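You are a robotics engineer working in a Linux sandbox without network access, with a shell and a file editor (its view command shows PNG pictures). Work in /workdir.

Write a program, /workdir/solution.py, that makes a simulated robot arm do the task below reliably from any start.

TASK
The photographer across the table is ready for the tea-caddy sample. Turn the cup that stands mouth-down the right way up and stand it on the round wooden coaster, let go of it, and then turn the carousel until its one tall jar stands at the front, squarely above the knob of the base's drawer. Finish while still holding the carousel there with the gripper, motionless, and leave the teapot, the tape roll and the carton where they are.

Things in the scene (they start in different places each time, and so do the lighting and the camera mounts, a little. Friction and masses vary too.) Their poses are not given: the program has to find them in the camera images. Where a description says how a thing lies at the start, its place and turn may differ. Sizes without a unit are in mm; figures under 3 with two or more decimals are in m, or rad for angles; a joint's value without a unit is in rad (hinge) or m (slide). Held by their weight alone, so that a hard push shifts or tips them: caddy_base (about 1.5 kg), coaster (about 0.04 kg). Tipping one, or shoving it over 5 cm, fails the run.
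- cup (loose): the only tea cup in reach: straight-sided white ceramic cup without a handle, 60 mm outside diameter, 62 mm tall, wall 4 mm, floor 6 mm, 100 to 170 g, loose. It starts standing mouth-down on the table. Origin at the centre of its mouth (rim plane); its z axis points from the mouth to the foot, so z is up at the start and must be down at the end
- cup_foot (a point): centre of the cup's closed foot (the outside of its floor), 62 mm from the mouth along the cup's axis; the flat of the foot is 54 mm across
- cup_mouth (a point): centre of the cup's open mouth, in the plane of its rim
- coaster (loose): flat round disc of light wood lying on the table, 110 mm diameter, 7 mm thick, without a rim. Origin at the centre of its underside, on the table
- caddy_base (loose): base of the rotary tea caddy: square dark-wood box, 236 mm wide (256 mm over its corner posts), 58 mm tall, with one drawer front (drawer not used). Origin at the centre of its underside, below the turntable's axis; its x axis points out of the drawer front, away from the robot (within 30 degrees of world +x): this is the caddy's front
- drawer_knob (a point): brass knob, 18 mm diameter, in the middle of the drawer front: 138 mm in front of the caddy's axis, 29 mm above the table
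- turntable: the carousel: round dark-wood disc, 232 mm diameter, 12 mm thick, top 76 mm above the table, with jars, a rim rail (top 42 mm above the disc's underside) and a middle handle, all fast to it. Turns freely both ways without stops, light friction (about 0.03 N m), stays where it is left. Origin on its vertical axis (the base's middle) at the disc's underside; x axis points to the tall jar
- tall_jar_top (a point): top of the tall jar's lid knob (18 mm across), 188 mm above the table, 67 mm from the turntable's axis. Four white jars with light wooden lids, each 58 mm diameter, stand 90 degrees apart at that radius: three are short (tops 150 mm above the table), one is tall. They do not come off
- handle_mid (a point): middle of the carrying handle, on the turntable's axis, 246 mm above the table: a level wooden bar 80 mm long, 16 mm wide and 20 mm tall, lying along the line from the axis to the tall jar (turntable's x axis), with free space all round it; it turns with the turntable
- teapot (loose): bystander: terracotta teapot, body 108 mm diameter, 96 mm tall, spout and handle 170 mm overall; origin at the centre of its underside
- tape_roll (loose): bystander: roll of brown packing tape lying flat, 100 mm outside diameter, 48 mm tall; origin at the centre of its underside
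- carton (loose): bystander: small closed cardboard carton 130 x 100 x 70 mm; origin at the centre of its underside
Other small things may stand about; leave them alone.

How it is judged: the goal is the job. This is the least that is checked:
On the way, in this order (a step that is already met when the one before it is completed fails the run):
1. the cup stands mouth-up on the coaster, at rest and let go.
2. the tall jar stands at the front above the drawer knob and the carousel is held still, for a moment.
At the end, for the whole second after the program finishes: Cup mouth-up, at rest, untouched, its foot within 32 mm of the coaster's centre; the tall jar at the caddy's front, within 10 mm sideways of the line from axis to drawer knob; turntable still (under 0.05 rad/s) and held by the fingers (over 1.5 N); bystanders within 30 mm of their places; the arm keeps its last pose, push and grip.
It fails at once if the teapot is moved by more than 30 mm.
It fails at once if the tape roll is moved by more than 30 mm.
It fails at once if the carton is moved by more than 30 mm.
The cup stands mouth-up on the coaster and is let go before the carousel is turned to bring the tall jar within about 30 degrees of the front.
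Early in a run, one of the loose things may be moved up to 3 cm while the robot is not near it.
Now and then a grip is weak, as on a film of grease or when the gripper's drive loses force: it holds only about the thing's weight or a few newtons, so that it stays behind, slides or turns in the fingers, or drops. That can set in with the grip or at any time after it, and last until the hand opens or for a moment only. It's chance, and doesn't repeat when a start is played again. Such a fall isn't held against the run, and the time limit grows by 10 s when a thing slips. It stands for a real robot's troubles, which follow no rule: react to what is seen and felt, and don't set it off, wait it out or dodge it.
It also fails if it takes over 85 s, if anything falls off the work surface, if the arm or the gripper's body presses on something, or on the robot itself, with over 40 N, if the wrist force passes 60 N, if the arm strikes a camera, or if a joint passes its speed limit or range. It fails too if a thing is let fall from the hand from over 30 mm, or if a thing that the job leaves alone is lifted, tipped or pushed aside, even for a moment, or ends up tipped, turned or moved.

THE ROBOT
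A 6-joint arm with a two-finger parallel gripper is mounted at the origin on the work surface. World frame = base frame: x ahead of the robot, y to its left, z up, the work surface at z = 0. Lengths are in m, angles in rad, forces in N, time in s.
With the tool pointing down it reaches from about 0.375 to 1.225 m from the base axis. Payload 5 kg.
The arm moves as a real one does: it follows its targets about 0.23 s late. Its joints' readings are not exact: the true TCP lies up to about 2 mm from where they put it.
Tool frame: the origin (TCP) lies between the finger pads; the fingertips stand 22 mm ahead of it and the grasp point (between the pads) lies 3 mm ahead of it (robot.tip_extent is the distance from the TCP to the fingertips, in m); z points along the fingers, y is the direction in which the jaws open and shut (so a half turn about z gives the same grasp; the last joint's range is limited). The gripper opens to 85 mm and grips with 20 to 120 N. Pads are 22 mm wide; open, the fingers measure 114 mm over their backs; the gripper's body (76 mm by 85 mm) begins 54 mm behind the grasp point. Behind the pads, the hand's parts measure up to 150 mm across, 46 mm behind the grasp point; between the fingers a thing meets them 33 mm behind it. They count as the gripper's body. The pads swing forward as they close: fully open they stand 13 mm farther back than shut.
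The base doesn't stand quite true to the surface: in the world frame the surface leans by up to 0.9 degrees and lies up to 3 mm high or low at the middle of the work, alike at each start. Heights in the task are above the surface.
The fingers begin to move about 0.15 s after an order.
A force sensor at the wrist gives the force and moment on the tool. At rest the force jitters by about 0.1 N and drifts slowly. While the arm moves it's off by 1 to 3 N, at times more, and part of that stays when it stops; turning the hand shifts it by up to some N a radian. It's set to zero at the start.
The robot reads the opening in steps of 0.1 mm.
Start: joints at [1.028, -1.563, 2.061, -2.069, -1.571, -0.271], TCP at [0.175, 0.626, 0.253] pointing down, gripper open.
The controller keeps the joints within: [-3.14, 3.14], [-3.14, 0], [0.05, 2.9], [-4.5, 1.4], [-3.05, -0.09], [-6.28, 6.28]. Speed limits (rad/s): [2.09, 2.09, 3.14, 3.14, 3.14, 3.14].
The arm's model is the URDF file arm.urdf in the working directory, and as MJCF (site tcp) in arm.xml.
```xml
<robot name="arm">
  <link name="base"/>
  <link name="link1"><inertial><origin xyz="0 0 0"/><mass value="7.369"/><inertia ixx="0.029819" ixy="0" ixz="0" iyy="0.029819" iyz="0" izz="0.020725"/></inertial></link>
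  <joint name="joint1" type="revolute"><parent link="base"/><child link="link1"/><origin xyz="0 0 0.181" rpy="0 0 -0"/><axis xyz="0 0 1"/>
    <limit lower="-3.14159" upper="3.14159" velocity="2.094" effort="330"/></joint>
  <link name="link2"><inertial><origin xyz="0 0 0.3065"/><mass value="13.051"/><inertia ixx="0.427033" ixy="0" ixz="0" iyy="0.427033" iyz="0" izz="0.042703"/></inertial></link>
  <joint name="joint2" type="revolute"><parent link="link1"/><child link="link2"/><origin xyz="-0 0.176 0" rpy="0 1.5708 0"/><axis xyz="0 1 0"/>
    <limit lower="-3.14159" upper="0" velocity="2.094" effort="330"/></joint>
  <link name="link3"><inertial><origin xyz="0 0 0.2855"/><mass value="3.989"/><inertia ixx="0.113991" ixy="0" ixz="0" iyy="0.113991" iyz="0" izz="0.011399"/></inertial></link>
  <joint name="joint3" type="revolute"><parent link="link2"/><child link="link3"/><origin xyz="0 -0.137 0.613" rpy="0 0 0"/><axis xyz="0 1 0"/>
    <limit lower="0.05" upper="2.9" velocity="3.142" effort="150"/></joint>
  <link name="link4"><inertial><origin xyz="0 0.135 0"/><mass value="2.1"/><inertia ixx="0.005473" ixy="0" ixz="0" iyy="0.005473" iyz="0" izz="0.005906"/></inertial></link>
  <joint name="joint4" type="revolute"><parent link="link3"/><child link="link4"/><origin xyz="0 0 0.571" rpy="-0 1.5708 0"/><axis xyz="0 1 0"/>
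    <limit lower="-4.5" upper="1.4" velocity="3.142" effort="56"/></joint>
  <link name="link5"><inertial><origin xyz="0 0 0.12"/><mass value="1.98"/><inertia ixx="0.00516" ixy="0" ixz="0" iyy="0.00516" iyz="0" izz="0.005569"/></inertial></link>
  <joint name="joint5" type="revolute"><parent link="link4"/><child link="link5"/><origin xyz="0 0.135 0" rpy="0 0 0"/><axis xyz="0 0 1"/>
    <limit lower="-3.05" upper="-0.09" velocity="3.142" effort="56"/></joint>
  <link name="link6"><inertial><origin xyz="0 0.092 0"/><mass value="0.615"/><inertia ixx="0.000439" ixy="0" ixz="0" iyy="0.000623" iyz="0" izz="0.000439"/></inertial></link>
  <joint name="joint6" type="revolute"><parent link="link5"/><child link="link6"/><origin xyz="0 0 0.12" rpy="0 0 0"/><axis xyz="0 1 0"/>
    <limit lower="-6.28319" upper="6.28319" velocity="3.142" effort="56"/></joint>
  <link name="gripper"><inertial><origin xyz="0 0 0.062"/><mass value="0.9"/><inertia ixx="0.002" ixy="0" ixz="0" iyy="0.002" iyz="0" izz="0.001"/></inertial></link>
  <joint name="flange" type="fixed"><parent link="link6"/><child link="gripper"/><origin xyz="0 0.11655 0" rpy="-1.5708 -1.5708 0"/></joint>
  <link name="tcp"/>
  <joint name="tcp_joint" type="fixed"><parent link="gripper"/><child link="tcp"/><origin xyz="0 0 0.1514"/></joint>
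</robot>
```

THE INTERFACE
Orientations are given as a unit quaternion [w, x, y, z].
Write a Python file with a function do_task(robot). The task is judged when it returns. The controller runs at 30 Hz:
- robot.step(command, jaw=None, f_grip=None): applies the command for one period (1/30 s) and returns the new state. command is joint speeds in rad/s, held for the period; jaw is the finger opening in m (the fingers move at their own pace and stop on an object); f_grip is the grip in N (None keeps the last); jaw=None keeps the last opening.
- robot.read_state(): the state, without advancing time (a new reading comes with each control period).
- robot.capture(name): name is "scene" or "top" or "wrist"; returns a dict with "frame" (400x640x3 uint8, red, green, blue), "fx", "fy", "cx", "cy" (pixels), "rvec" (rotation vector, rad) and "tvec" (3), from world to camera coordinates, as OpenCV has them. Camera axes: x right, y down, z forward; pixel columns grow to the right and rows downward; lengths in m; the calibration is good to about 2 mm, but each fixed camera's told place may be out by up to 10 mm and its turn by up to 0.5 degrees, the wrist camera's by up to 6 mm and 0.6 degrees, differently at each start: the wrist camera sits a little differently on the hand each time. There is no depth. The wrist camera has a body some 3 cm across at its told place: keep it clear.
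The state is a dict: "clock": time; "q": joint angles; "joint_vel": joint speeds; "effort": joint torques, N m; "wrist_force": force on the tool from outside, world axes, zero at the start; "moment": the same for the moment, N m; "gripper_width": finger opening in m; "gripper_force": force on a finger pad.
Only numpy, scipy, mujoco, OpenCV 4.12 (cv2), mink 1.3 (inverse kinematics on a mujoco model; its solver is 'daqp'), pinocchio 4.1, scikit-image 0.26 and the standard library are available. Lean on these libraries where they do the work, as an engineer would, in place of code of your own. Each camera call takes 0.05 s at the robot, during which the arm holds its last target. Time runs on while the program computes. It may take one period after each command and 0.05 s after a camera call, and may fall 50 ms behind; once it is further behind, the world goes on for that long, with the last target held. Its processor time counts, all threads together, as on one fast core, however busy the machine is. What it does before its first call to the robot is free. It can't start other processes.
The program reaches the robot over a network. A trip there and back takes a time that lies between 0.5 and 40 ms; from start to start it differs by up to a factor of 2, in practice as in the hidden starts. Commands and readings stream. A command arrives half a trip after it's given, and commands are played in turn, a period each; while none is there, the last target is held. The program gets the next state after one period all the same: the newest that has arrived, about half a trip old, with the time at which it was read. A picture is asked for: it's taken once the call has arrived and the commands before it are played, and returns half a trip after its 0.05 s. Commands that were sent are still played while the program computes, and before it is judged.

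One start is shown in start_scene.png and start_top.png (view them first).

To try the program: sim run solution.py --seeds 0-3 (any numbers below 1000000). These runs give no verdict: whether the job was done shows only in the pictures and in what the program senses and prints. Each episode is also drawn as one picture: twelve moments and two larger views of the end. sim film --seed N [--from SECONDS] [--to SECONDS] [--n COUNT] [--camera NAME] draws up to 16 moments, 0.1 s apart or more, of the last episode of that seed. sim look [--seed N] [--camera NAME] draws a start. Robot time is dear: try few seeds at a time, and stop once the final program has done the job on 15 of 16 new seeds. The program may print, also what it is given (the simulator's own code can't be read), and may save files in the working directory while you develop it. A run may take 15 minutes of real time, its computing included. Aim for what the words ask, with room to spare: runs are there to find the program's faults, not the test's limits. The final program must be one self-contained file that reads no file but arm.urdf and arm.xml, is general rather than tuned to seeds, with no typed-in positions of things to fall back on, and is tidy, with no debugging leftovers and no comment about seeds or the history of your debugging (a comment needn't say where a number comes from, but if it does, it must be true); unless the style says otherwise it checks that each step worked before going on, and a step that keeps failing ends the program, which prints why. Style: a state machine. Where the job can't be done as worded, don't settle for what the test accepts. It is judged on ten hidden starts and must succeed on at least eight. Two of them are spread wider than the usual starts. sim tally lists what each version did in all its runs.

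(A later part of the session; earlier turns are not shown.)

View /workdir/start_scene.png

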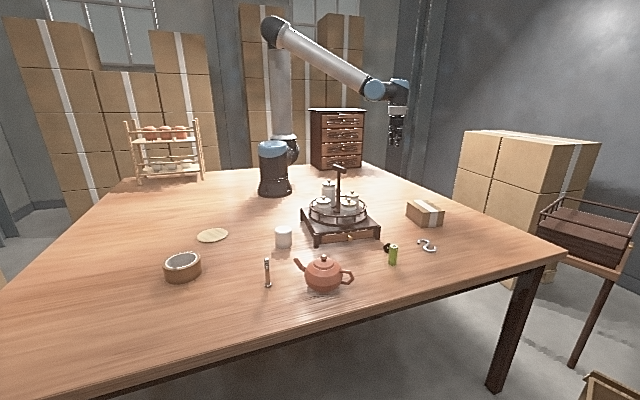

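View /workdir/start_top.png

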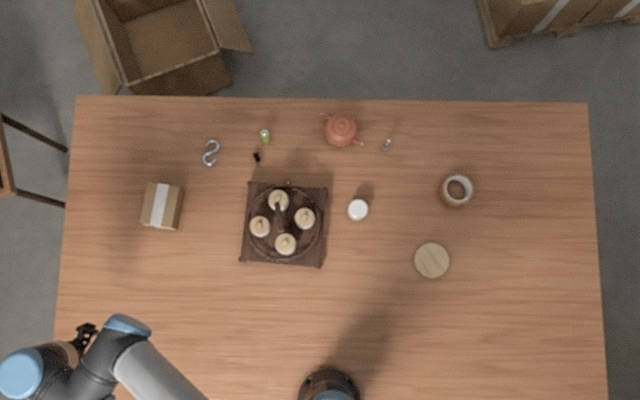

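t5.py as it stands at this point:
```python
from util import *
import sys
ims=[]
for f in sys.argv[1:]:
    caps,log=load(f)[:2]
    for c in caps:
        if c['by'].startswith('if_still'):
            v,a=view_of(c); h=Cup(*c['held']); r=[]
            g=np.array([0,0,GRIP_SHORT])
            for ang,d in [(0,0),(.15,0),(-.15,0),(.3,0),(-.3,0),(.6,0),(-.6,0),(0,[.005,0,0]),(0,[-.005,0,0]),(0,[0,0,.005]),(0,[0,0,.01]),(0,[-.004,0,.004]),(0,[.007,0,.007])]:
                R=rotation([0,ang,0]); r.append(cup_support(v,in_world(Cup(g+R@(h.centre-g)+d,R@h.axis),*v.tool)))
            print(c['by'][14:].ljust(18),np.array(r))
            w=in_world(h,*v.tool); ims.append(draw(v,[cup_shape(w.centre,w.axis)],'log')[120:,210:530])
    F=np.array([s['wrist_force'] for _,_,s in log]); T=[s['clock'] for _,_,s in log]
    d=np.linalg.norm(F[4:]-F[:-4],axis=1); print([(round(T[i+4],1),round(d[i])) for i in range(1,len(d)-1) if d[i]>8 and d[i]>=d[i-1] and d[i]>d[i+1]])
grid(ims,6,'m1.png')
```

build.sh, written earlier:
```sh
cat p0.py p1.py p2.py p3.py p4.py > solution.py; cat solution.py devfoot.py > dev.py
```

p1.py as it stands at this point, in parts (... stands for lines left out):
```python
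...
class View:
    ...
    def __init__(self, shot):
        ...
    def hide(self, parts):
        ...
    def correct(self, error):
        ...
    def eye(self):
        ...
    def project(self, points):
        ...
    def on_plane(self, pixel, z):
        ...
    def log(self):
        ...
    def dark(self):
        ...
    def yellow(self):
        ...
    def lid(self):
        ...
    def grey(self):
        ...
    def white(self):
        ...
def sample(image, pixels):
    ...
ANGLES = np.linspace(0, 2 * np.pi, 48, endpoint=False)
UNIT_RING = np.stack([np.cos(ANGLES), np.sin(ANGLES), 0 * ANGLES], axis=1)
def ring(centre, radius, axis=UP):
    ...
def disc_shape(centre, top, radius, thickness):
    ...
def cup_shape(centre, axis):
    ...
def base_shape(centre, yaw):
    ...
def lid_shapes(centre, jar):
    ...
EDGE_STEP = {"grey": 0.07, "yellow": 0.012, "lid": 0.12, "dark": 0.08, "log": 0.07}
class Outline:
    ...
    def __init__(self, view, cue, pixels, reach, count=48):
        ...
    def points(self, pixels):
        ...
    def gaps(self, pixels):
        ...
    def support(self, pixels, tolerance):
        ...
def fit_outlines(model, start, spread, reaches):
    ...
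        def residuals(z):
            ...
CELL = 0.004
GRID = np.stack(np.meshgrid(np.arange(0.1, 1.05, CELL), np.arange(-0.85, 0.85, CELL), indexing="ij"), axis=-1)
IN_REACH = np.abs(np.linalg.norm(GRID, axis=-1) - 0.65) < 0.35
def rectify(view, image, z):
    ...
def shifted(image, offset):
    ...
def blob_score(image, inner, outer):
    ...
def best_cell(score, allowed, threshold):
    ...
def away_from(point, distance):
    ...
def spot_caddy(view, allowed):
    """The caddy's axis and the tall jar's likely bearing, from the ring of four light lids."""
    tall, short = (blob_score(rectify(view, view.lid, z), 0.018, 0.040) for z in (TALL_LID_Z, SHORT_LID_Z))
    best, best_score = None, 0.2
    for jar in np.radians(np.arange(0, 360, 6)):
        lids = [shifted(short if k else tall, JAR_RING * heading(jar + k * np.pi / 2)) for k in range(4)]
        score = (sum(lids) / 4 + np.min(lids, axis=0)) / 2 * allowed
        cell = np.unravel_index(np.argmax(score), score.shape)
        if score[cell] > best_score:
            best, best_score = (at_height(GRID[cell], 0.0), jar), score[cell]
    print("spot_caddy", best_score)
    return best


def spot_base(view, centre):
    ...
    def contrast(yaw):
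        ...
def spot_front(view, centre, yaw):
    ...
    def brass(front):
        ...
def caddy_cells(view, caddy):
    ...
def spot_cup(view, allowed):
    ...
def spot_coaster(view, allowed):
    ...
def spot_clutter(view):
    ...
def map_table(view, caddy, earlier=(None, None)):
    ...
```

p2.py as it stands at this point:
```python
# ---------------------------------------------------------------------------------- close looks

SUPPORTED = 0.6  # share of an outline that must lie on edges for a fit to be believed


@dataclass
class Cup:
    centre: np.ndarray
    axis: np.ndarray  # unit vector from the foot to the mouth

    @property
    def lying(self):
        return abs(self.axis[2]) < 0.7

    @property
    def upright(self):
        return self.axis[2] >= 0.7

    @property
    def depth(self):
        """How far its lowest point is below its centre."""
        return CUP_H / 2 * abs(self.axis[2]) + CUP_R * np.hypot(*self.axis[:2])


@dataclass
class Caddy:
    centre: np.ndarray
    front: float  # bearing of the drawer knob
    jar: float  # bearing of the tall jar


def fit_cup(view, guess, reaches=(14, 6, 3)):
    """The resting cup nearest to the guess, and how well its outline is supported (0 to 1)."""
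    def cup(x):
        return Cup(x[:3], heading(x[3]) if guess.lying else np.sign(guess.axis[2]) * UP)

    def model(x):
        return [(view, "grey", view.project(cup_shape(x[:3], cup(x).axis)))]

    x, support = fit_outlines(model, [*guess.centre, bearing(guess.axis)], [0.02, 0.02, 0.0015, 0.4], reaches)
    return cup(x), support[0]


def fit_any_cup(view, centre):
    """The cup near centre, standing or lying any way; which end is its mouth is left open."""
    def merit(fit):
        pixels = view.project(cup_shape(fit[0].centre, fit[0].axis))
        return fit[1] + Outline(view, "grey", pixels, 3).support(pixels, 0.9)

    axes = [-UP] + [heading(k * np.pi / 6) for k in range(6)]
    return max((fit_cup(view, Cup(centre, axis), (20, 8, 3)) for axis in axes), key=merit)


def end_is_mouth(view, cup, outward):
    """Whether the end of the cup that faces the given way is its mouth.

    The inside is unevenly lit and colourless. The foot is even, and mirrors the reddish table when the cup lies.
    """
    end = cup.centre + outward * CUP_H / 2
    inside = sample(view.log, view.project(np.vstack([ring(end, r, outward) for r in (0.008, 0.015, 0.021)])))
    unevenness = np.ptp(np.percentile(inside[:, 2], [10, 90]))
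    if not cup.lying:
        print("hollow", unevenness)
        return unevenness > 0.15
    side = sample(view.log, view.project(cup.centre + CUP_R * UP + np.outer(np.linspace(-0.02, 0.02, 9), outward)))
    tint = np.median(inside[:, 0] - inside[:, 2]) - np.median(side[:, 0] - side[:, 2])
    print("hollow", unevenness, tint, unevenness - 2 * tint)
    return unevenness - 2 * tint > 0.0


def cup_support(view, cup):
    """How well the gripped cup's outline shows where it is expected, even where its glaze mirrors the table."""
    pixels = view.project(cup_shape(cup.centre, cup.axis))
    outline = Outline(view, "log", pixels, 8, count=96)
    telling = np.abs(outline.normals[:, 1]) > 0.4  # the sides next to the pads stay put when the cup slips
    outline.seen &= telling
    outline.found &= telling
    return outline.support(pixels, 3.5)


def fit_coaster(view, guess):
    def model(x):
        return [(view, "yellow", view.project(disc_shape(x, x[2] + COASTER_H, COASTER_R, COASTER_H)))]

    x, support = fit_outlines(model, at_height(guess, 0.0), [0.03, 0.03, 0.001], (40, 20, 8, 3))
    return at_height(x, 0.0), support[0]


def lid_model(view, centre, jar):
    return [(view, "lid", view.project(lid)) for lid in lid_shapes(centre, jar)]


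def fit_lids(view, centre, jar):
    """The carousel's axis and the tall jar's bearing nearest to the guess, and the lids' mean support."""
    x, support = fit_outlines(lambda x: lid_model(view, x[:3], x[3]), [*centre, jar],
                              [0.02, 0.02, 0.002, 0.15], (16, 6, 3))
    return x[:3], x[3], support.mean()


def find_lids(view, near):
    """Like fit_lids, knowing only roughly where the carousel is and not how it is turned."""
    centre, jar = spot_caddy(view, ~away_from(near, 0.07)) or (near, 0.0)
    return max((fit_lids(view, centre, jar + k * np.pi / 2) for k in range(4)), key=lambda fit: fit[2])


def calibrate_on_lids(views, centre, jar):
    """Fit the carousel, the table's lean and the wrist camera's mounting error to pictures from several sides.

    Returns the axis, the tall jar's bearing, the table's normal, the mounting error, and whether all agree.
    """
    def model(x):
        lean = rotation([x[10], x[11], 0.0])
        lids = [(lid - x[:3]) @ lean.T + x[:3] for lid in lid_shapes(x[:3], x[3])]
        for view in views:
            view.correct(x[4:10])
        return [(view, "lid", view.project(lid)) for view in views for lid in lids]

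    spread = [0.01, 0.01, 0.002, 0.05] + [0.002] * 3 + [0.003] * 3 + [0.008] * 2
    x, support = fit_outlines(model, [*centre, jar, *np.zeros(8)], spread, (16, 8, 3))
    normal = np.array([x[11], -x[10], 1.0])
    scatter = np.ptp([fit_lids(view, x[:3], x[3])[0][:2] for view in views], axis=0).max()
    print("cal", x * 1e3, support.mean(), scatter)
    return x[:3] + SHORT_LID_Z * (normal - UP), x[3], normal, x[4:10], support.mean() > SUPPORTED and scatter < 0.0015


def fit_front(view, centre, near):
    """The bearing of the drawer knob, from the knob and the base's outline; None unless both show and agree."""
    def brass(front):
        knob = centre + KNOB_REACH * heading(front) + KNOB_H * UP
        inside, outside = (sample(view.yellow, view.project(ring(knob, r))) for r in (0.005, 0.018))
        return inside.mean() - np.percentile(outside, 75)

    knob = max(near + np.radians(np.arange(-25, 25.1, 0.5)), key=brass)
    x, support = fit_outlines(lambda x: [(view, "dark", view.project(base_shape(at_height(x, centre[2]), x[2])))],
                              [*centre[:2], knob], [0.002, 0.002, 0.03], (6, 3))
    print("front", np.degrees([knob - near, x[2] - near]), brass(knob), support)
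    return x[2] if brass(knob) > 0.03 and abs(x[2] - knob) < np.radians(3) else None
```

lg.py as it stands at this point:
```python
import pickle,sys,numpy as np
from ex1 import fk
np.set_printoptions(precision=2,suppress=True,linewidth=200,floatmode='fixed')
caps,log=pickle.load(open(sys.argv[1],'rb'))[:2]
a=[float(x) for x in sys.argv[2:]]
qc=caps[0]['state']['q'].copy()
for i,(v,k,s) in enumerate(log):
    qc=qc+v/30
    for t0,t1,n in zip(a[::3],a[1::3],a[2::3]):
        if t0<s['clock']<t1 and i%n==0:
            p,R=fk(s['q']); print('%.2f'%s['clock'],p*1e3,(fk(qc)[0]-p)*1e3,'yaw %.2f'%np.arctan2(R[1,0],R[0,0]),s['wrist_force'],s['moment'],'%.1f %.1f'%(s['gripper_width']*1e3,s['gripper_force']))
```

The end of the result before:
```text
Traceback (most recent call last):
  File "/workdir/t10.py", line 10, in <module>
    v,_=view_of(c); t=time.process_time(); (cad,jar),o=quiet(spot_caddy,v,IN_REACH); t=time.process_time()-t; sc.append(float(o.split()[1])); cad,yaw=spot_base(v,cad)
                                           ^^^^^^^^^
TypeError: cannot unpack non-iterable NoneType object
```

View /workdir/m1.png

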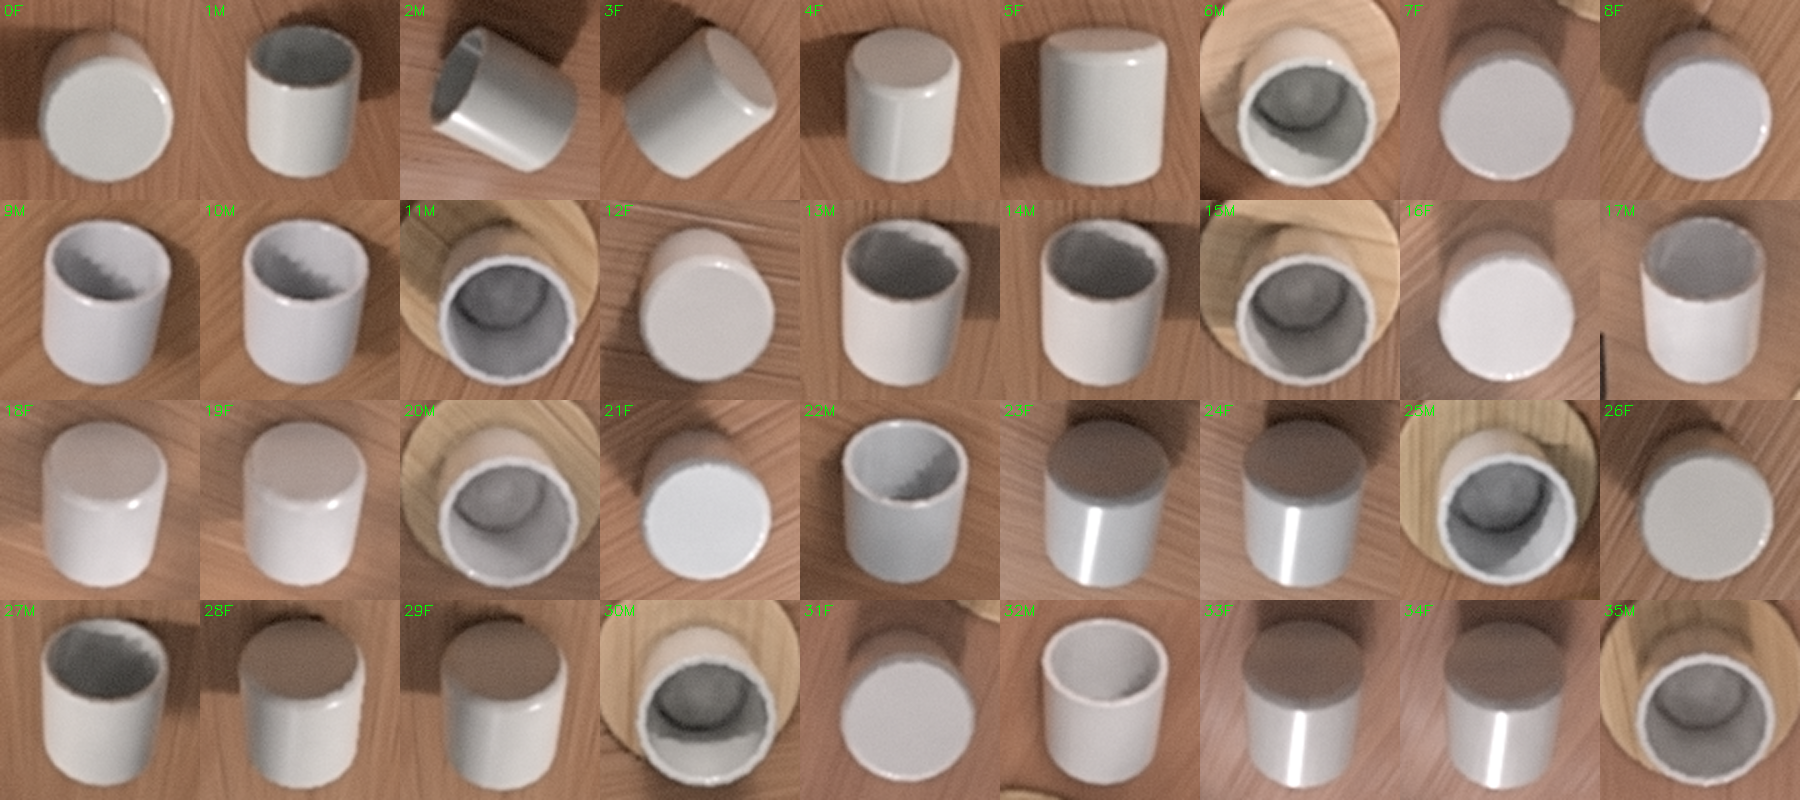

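```bash
cd /workdir; sed -i 's/rectify(view, view.lid, z), 0.018/rectify(view, view.lid - view.dark, z), 0.018/' p1.py; sh build.sh; python t10.py
```

```text
[0.49 0.56 0.88 1.21] 0.043060234000000364
data/r004_396.pkl
         mouth True hollow 0.2932089805603031 0.024003506 0.24520196914672887
         mouth True hollow 0.18084225654602015 0.0406096 0.09962306022644007
         foot  False hollow 0.11425557136535591 0.19013572 -0.26601586341857963
         foot  False hollow 0.09708137512207049 0.15686345 -0.21664552688598615
         foot  False hollow 0.1505358695983885 0.24347186 -0.33640785217285174
    front [1.   1.28] 0.13940512 [0.74]
data/r005_619.pkl
      lids spot_caddy 1.0023134 2.71 0.92
      lids spot_caddy 0.8361603 2.71 0.91
data/r006_090.pkl
      lids spot_caddy 0.93808043 -3.09 0.95
      lids spot_caddy 0.7140649 -3.09 0.85
         mouth True hollow 0.6261973857879637 0.002653122 0.6208911418914793
      lids spot_caddy 0.6182719 -3.08 0.88
    front [-1.    0.17] 0.09908065 [0.72]
data/r007_309.pkl
      lids spot_caddy 0.6451819 1.33 0.92
      lids spot_caddy 0.42618898 1.33 0.83
         mouth True hollow 0.7630750179290784 0.036189556 0.690695905685426
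      lids spot_caddy 0.5563399 1.33 0.89
    front [-0.5   0.34] 0.109551474 [0.7]
data/r008_712.pkl
      lids spot_caddy 0.6838552 -2.12 0.89
      lids spot_caddy 0.819288 -2.12 0.87
         mouth True hollow 0.13150162696838397 0.035159826 0.06118197441101092
         foot  False hollow 0.1280000686645506 0.14022708 -0.15245409011840838
      lids spot_caddy 0.56594706 -2.12 0.87
    front [ 0.5  -0.27] 0.09307171 [0.62]
data/r009_702.pkl
      lids spot_caddy 0.6297039 -1.29 0.89
      lids spot_caddy 0.483869 -1.29 0.92
         mouth True hollow 0.4699737548828127 0.0045838356 0.4608060836791994
         foot  False hollow 0.1330788612365721 0.32053804 -0.5079972267150881
      lids spot_caddy 0.50013995 -1.29 0.90
    front [-1.   -0.23] 0.14425342 [0.74]
data/r010_706.pkl
      lids spot_caddy 0.4766129 2.03 0.89
      lids spot_caddy 0.45509368 2.03 0.85
         mouth True hollow 0.5731731414794927 0.03154421 0.5100847244262701
         foot  False hollow 0.09988837242126447 0.32026935 -0.5406503200531008
      lids spot_caddy 0.54492044 2.03 0.86
    front [-0.5   0.01] 0.08772561 [0.67]
data/r011_712.pkl
      lids spot_caddy 0.9979627 2.71 0.92
      lids spot_caddy 0.84486115 2.71 0.91
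         mouth True hollow 0.16270937919616735 0.011529684 0.13965001106262243
         foot  False hollow 0.0927456378936764 0.31087446 -0.5290032863616947
      lids spot_caddy 0.70742404 2.71 0.91
    front [0.  0.5] 0.08100885 [0.64]
```

View /workdir/m1.png

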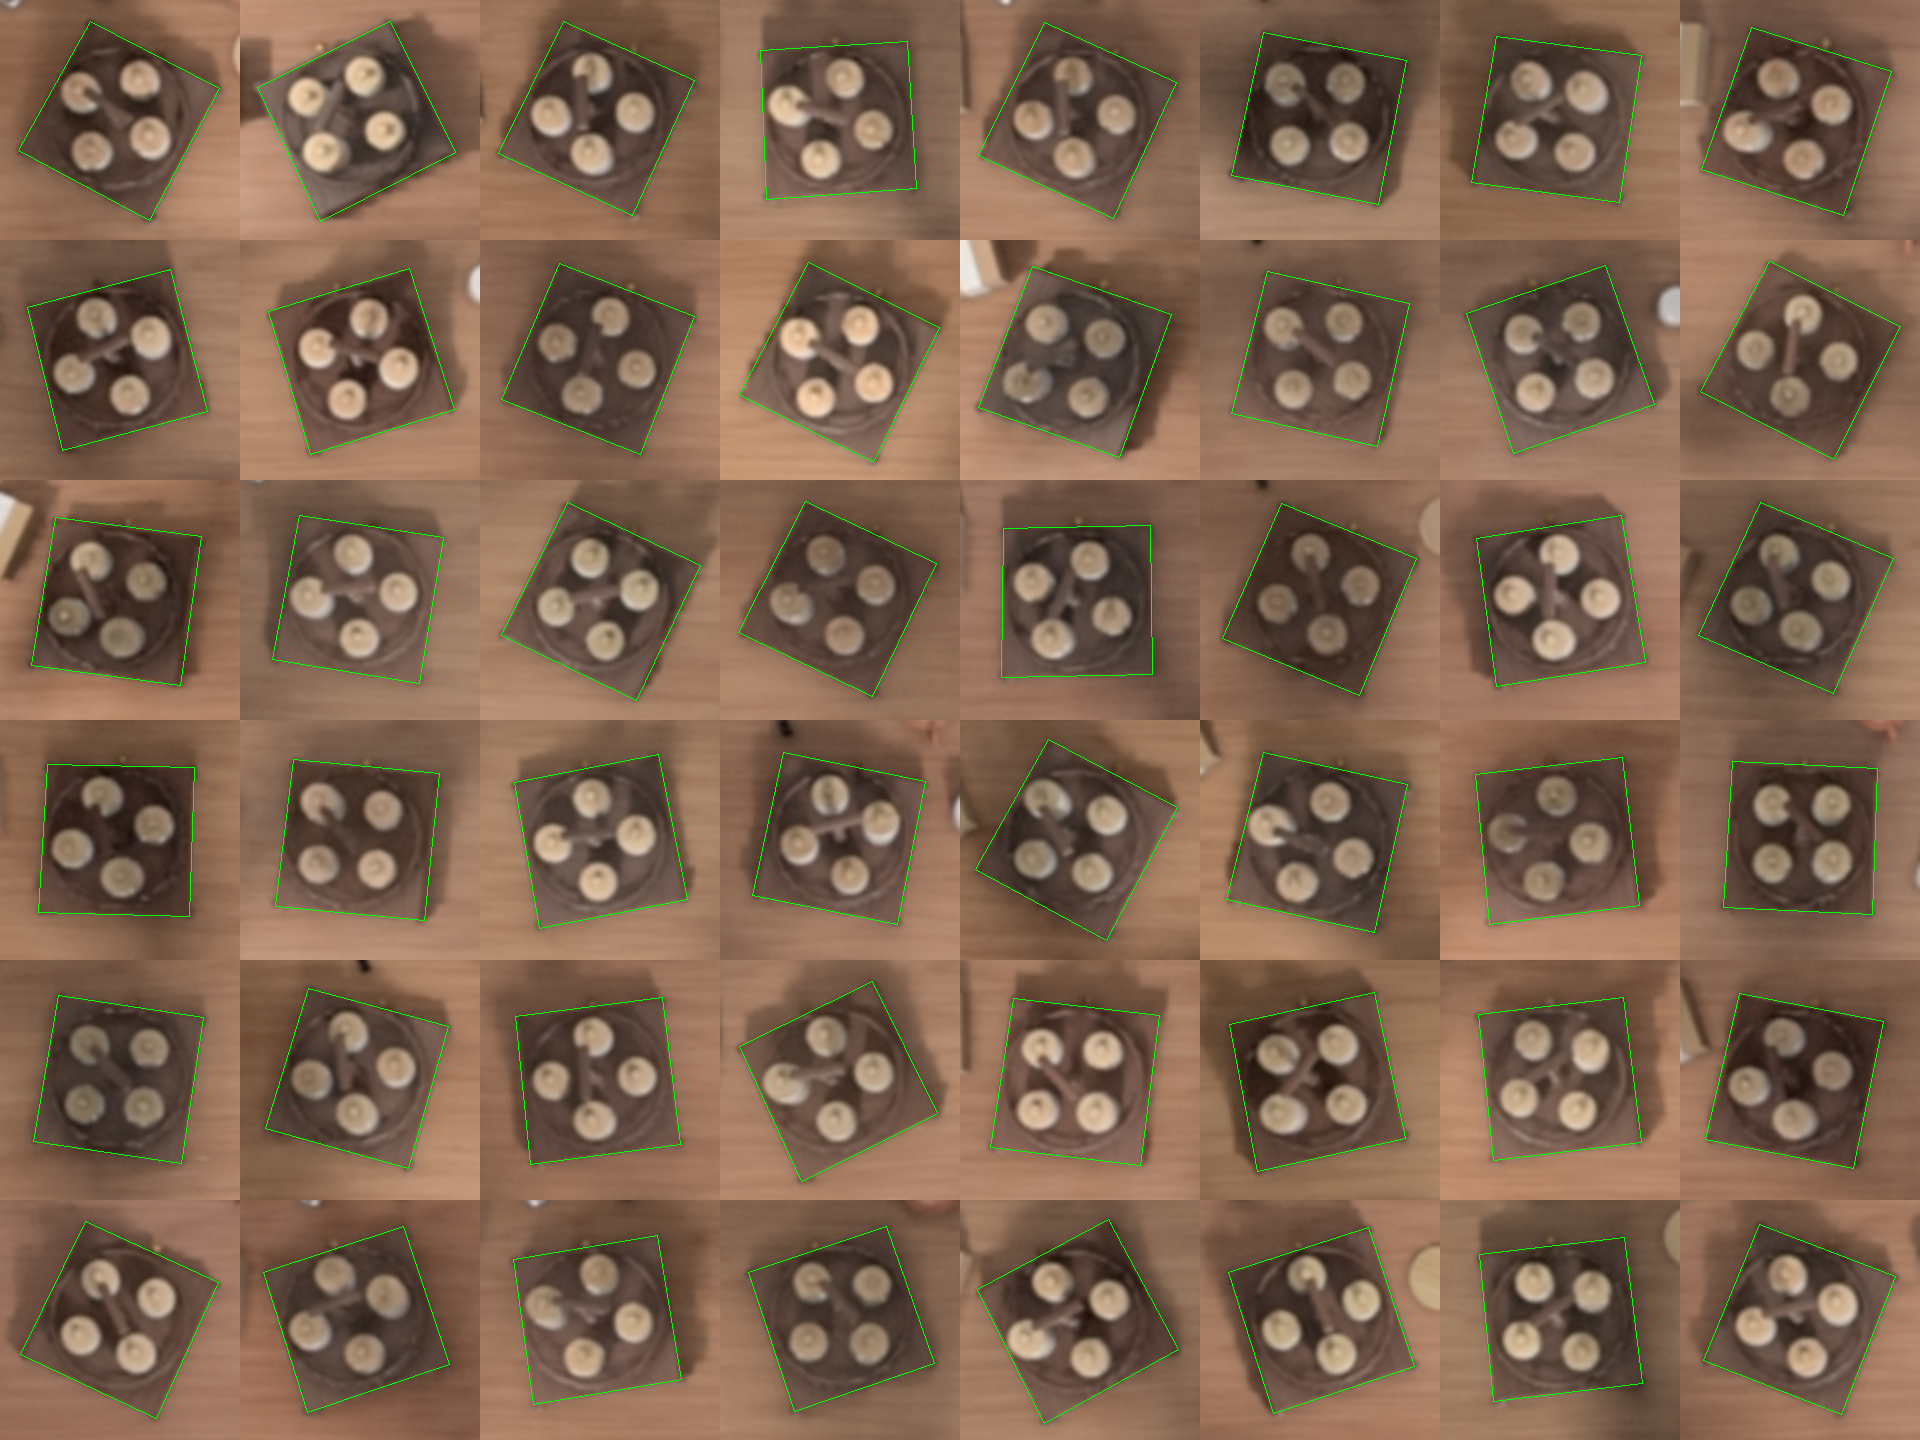

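```bash
cd /workdir; sed -i 's/return unevenness - 2 \* tint > 0.0$/return unevenness - 2 * tint > -0.05/' p2.py; sh build.sh; sed -i "s/^qc=caps\[0\]\['state'\]/qc=caps[0]['state']/" lg.py; python lg.py data/r008_712.pkl 38.3 40.2 3; python t5.py data/r00[89]* | cut -c1-130
```

View /workdir/m1.png

```bash
cd /workdir; sim run dev.py --seeds 14,4,5,6 > out.txt; grep -v "Cup(\|spot_caddy\|^    spot \|^    grip \|^    place\| s  \(lift\|carry\|turn_cup\|set_cup\|grip_cup\)" out.txt | cut -c1-170
```

```text
38.45 [ 550.84 -150.90   79.60] [-0.04 -0.14  0.34] yaw -2.62 [ 1.72  1.00 -0.55] [-0.84  1.47  0.03] 60.3 32.4
38.55 [ 550.82 -150.98   79.79] [-0.24 -0.79  0.16] yaw -2.62 [ 1.64  1.47 -0.35] [-0.84  1.48  0.03] 60.3 32.4
38.65 [ 550.71 -151.21   79.86] [-1.25 -4.01  0.09] yaw -2.62 [ 1.17  1.35 -0.23] [-0.83  1.48  0.04] 60.3 32.4
38.75 [ 550.27 -152.59   79.90] [ -3.52 -10.99   0.05] yaw -2.62 [ 2.21  1.90 -0.26] [-0.80  1.45  0.06] 60.3 32.4
38.85 [ 548.97 -156.65   79.90] [ -6.86 -21.28   0.05] yaw -2.63 [1.98 2.51 0.21] [-0.76  1.46  0.07] 60.3 32.4
38.95 [ 546.36 -164.92   79.88] [-10.63 -32.76   0.07] yaw -2.65 [ 1.89  2.39 -0.27] [-0.71  1.47  0.07] 59.9 35.5
39.05 [ 542.28 -178.19   79.93] [-13.95 -42.41   0.02] yaw -2.69 [ 1.93 -0.26 -1.80] [-0.67  1.51  0.07] 59.9 35.5
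39.15 [ 536.73 -195.93   79.90] [-15.81 -47.59   0.05] yaw -2.73 [ 2.36  1.28 -0.59] [-0.64  1.55  0.06] 59.9 35.5
39.25 [ 530.29 -216.51   79.90] [-15.74 -46.76   0.05] yaw -2.78 [ 1.14  1.90 -2.17] [-0.59  1.60  0.03] 59.9 35.5
39.35 [ 523.66 -237.41   79.89] [-13.75 -40.21   0.06] yaw -2.83 [ 1.65  0.10 -0.28] [-0.53  1.65 -0.00] 59.9 35.5
39.45 [ 517.57 -256.00   79.87] [-10.35 -29.99   0.08] yaw -2.88 [ 0.62  0.48 -1.44] [-0.49  1.67 -0.02] 59.9 35.5
39.55 [ 512.72 -270.41   79.85] [ -6.62 -19.03   0.10] yaw -2.92 [ 1.73 -0.52  0.67] [-0.45  1.69 -0.04] 59.9 35.5
39.65 [ 509.44 -280.00   79.88] [ -3.57 -10.16   0.07] yaw -2.94 [ 2.05 -0.55 -0.44] [-0.40  1.69 -0.04] 59.9 35.5
39.87 [ 506.49 -288.37   79.88] [-0.64 -1.82 -0.21] yaw -2.96 [ 1.67  0.50 -0.41] [-0.31  1.69  0.01] 59.9 35.5
39.97 [ 506.15 -289.40   79.82] [-0.29 -0.79 -3.56] yaw -2.96 [ 1.52  1.15 -0.16] [-0.30  1.67  0.02] 59.9 35.5
40.07 [ 506.00 -289.86   78.65] [-0.15 -0.33 -7.81] yaw -2.97 [ 1.07  1.17 -0.06] [-0.30  1.64  0.01] 59.9 35.5
40.17 [ 505.93 -290.06   75.66] [-0.07 -0.13 -9.83] yaw -2.97 [ 1.19  0.08 -1.41] [-0.30  1.67  0.02] 59.9 35.5
lift_cup           [0.84 0.83 0.96 0.74 0.7  0.4  0.19 0.26 0.   0.44 0.12 0.58 0.17]
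carry_to_patch     [0.82 0.75 0.89 0.67 0.57 0.41 0.21 0.27 0.04 0.55 0.15 0.51 0.15]
turn_cup           [0.76 0.83 0.78 0.78 0.67 0.47 0.19 0.2  0.07 0.38 0.11 0.45 0.08]
lift_cup           [0.8  0.78 0.68 0.53 0.26 0.37 0.22 0.45 0.18 0.76 0.4  0.28 0.02]
carry_to_patch     [0.82 0.78 0.62 0.47 0.18 0.29 0.27 0.45 0.16 0.76 0.4  0.28 0.07]
turn_cup           [0.62 0.25 0.43 0.26 0.18 0.14 0.03 0.53 0.05 0.59 0.43 0.44 0.1 ]
carry_to_coaster   [0.71 0.54 0.56 0.37 0.05 0.35 0.11 0.27 0.1  0.93 0.33 0.15 0.1 ]
[(13.0, 22), (13.2, 16), (13.4, 8), (20.0, 11), (20.2, 10), (35.5, 8), (35.8, 9), (53.3, 12), (53.3, 11)]
lift_cup           [1.   0.89 0.91 0.72 0.84 0.56 0.17 0.1  0.04 0.26 0.14 0.65 0.33]
carry_to_patch     [0.91 0.83 0.84 0.72 0.82 0.49 0.17 0.2  0.07 0.4  0.14 0.65 0.15]
turn_cup           [0.98 0.93 0.91 0.79 0.85 0.64 0.18 0.22 0.09 0.16 0.2  0.88 0.31]
lift_cup           [0.97 0.85 0.61 0.42 0.16 0.29 0.11 0.25 0.13 0.56 0.39 0.46 0.45]
turn_cup           [0.68 0.61 0.97 0.55 0.08 0.44 0.24 0.3  0.36 0.71 0.17 0.2  0.63]
carry_to_coaster   [0.95 0.85 0.49 0.3  0.13 0.24 0.05 0.12 0.05 0.32 0.36 0.7  0.45]
[(12.5, 9), (18.7, 12), (18.8, 11), (34.5, 9), (41.1, 9), (41.3, 8), (51.7, 8)]
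```

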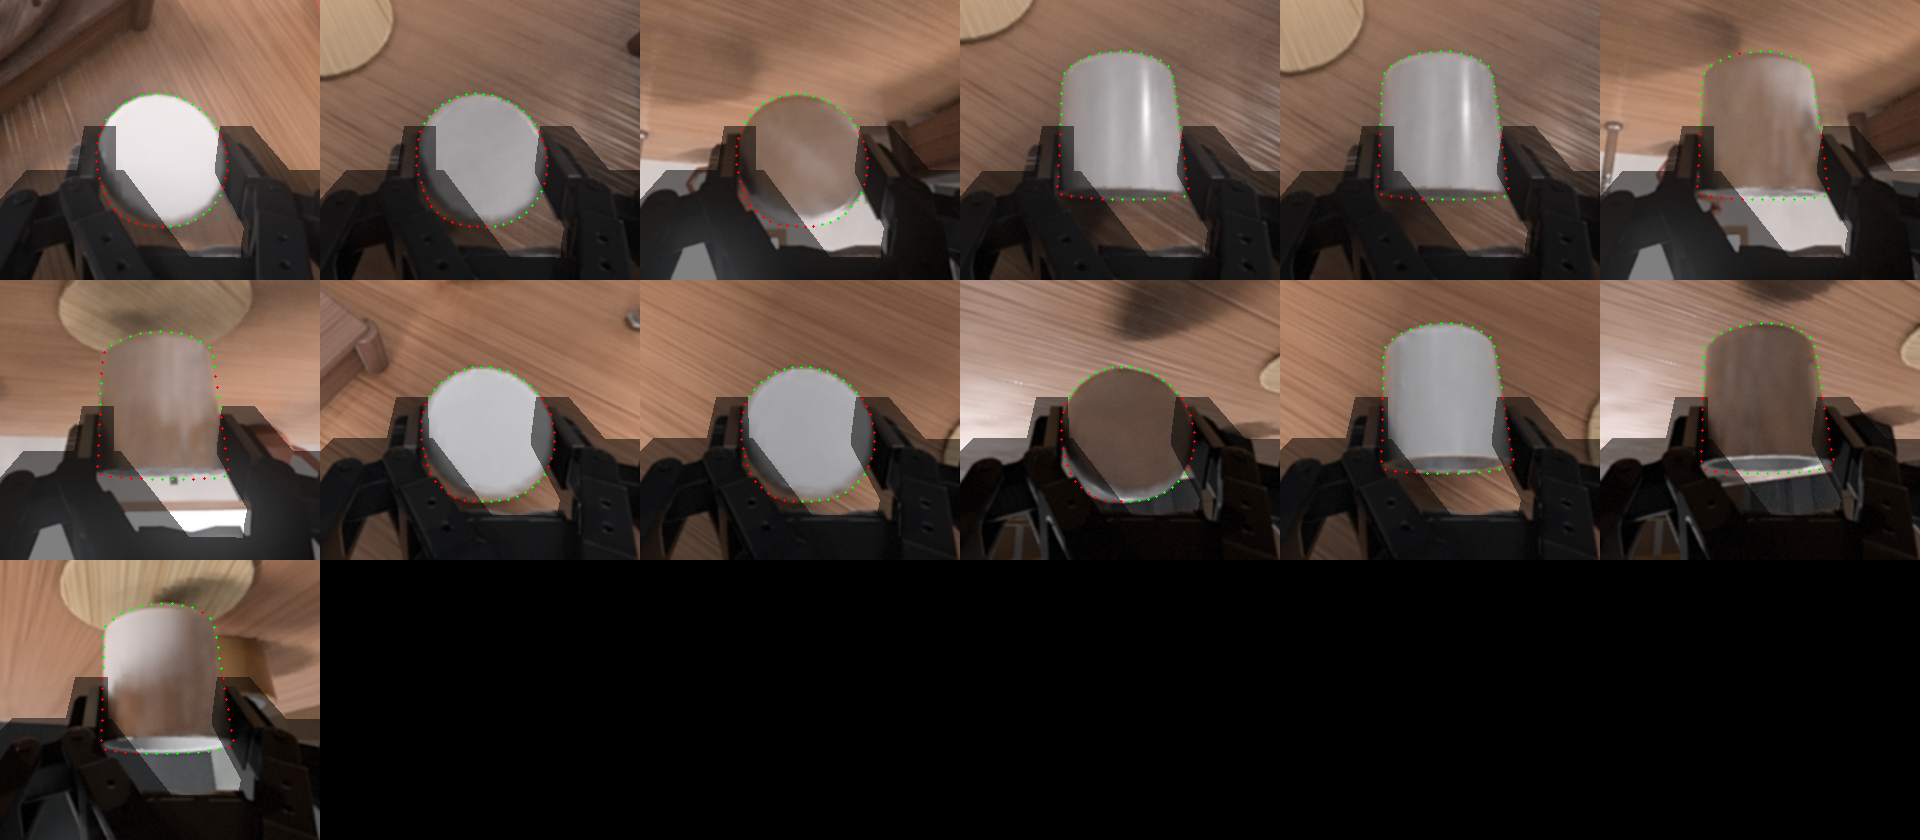

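```text
seed 14: ran (55.58 s, 1.19 s of it while the program computed)
  peaks (forces smoothed over 0.04 s; joint_speed as a share of its limit): {'wrist_N': 9.23, 'joint_speed': 0.75}
  printed:
      0.0 s  survey
      0.0 s  calibrate
    cal [ 482.5207  110.6316    1.8731 4165.5145    6.1397    4.3985    1.275    -1.0197    1.8937    0.2157   -3.1322    2.0212] 0.6336805555555556 0.009793498534349562
             the pictures of the jars disagree
      7.3 s  calibrate
    cal [ 475.1497  112.6365    2.3672 4165.3569    0.1595    2.4583    0.4944    0.3195   -1.6287   -0.1275   -5.7152    2.6618] 0.8663194444444443 0.0001758403911604339
     12.5 s  update_map
    maps [ 0.584 -0.074  0.   ] [ 0.512 -0.278  0.   ] [ 0.584 -0.074  0.   ] [ 0.512 -0.278  0.   ]
    errors [13.4894  4.2958  0.     12.      0.3604 11.4312]
    coaster [-0.0117  0.0158  0.    ] 1.0
    hollow 0.01270065307617152
    held 0.6938775510204082 32.20360298641026
    held 0.64 32.21435154788196
    held 0.7142857142857143 32.33855864033103
    touch True -0.0014770609747437428
    held 0.6585365853658537 32.46507491916418
    held 0.5609756097560976 32.46887393295765
    held 0.8780487804878049 32.616606429219246
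    coaster [2.2568 6.3518 0.    ] 0.5208333333333334
    held 0.8333333333333334 32.61153616011143
    touch True -0.0006793804399296355
     36.6 s  find_cup
    coaster [-1.0808  3.31    0.    ] 0.9166666666666666
    hollow 0.3736217498779295
     38.1 s  find_jar
    [ 0.0001  0.0002 -0.0009] -0.00120197981794945 0.8697916666666666
     44.1 s  grip_handle
    handle [-0.0073 -0.0133  0.034 ] [1.4072 1.0367 2.0372] [-0.1557 -0.1143  0.7686]
     48.3 s  turn_carousel
     52.9 s  confirm
    turn [2.4773 1.8842 0.1414] [5.3532 5.705  2.2661] [-0.8754  0.7452  0.0569]
    front [ 0.     -0.4408] 0.08487659 [0.6047]
    [0.0001 0.0002 0.0003] -0.001422864386948497 0.7708333333333334
    Done: the cup stands 5 mm from the coaster's centre, the tall jar 0.4 mm from the knob's line.
    data/r014_712.pkl
seed 4: ran (49.13 s, 0.93 s of it while the program computed)
  peaks (forces smoothed over 0.04 s; joint_speed as a share of its limit): {'wrist_N': 14.24, 'joint_speed': 0.69}
  printed:
      0.0 s  survey
      0.0 s  calibrate
    cal [ 507.6612  245.4953   -4.5984 3232.2377   -0.824     0.1492    0.0195    0.4349   -1.772    -0.1494   -6.3533   -0.8932] 0.9010416666666666 0.0001421787595647927
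      6.9 s  update_map
    maps [ 0.468 -0.282  0.   ] [ 0.608 -0.086  0.   ] [ 0.46  -0.266  0.   ] [ 0.608 -0.086  0.   ]
    errors [ -4.7654   1.3578 -20.       4.      -5.8437   5.0098]
    coaster [-0.024  -1.0265  0.    ] 0.6875
    hollow 0.013737678527832031
    held 0.673469387755102 32.50519674271345
    held 0.6530612244897959 32.522751577198505
    held 0.8775510204081632 32.676821909844875
    touch True -0.005453026458072909
    held 0.9024390243902439 32.524382919073105
    held 0.8780487804878049 32.67814379185438
    coaster [5.1161 6.5124 0.    ] 0.5208333333333334
    held 0.8780487804878049 32.68229193985462
    touch False -0.007999999999999924
             the cup did not touch down as expected
     33.0 s  let_go
     33.9 s  find_cup
    coaster [3.7562 2.0683 0.    ] 1.0
    hollow 0.3792473793029787
     35.4 s  find_jar
    [-0.0001  0.0002  0.0003] 0.000662323327000891 0.8802083333333334
     37.4 s  grip_handle
    handle [-0.1213  0.8796  0.1823] [1.6865 6.5787 2.5797] [ 0.6776 -1.6187 -0.5053]
     41.7 s  turn_carousel
     46.5 s  confirm
    turn [1.7623 0.385  0.1033] [5.6547 4.0251 3.5794] [0.35   0.6785 0.5628]
    front [0.5    1.3591] 0.12559734 [0.75]
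    [ 0.0003 -0.0003 -0.001 ] 0.006586929733033209 0.7447916666666666
    Done: the cup stands 10 mm from the coaster's centre, the tall jar 1.1 mm from the knob's line.
    data/r013_713.pkl
seed 5: ran (48.63 s, 0.92 s of it while the program computed)
  peaks (forces smoothed over 0.04 s; joint_speed as a share of its limit): {'wrist_N': 17.59, 'joint_speed': 0.73}
  printed:
      0.0 s  survey
      0.0 s  calibrate
    cal [518.9324 138.195   -0.5823 838.9951   0.5162  -2.7965  -0.9327   2.3299   0.6609   0.3948 -11.0345   8.2124] 0.9114583333333331 0.00021401382157482107
      7.2 s  update_map
    maps [ 0.34  -0.262  0.   ] [ 0.564 -0.194  0.   ] [ 0.34  -0.262  0.   ] [ 0.584 -0.21   0.   ]
    errors [ 0.3412 -0.0475 -4.      8.      0.9232  1.76  ]
    coaster [-0.3986  0.1021  0.    ] 0.8125
    hollow 0.027413988113403676
    held 0.7608695652173914 32.37120509147644
    held 0.8695652173913043 32.35983420163393
    held 0.6086956521739131 32.51175904646516
    touch True -0.0013001921582604069
    held 0.8974358974358975 32.484084852039814
    held 0.8205128205128205 32.63104375451803
    coaster [3.9365 4.2313 0.    ] 0.5
    held 0.8717948717948718 32.628696486353874
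    touch True -0.0045427583923351245
     35.0 s  find_cup
    coaster [2.2925 0.2299 0.    ] 1.0
    hollow 0.2797427177429199
     36.5 s  find_jar
    [ 0.0002 -0.0001  0.0002] 0.002291820560842872 0.9479166666666666
     39.4 s  grip_handle
    handle [-0.3729  0.5382  0.0093] [7.8436 5.4366 6.2759] [-3.8902 -1.5527  3.4323]
     43.6 s  turn_carousel
     46.0 s  confirm
    turn [-0.7158  1.2221  0.133 ] [4.7015 4.3458 4.3398] [-0.0602  0.6171 -0.6004]
    front [-0.5     0.1017] 0.117301464 [0.6923]
    [ 0.0003  0.0007 -0.0014] -0.0038705399024125953 0.7864583333333334
    Done: the cup stands 5 mm from the coaster's centre, the tall jar 0.4 mm from the knob's line.
    data/r012_705.pkl
seed 6: ran (48.59 s, 1.05 s of it while the program computed)
  peaks (forces smoothed over 0.04 s; joint_speed as a share of its limit): {'wrist_N': 16.77, 'joint_speed': 0.69}
  printed:
      0.0 s  survey
      0.0 s  calibrate
    cal [ 496.8098  276.9213    4.5475 5302.651     0.0185    0.9399    0.073     0.0826   -0.1157    0.1808   -9.2441    9.5563] 0.9010416666666666 0.0003208149249635528
      6.8 s  update_map
    maps [ 0.56  -0.242  0.   ] [ 0.424 -0.154  0.   ] [ 0.544 -0.25   0.   ] [ 0.42  -0.154  0.   ]
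    errors [-2.9987 -4.3695  4.     -8.      0.7545 -8.2254]
    coaster [-0.0313  0.2477  0.    ] 1.0
    hollow 0.015235519409179332
    held 0.2708333333333333 4.563501120819637
             the cup is slipping in the fingers
     13.4 s  put_cup_back
     14.0 s  let_go
     14.8 s  find_cup
    coaster [ 0.2159 -0.4725  0.    ] 0.9791666666666666
    hollow 0.012603664398193715
    held 0.7916666666666666 33.073068712837994
    held 0.7446808510638298 33.071098171931226
    held 0.5833333333333334 33.08177313505439
    touch True 0.0015488771264029338
    held 0.875 32.43394374847412
    held 0.6829268292682927 32.58761242032051
    coaster [1.5222 2.4497 0.    ] 0.6041666666666666
    held 0.7804878048780488 32.589294500648975
    touch True 0.0013446083400987926
     35.7 s  find_cup
    coaster [ 0.6406 -4.3228  0.    ] 0.7916666666666666
    hollow 0.7761588096618652
     37.3 s  find_jar
    [-0.0001 -0.0001  0.    ] 0.0009256681733376126 0.890625
     39.7 s  grip_handle
    handle [0.1312 0.2322 0.1787] [4.7955 3.261  3.5322] [0.4278 0.3505 0.5609]
     43.8 s  turn_carousel
     45.9 s  confirm
    turn [0.7764 1.1831 0.1253] [3.0709 4.1922 2.182 ] [0.1471 0.6572 0.5021]
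    front [-0.5     0.2898] 0.11171182 [0.7442]
    [ 0.0002  0.0002 -0.0007] 0.001963975531551476 0.7760416666666666
    Done: the cup stands 4 mm from the coaster's centre, the tall jar 0.2 mm from the knob's line.
    data/r015_713.pkl
seed 4 drawn, picture: /workdir/pics/film_22_4.png
seed 5 drawn, picture: /workdir/pics/film_22_5.png
seed 6 drawn, picture: /workdir/pics/film_22_6.png
seed 14 drawn, picture: /workdir/pics/film_22_14.png
4 run
```

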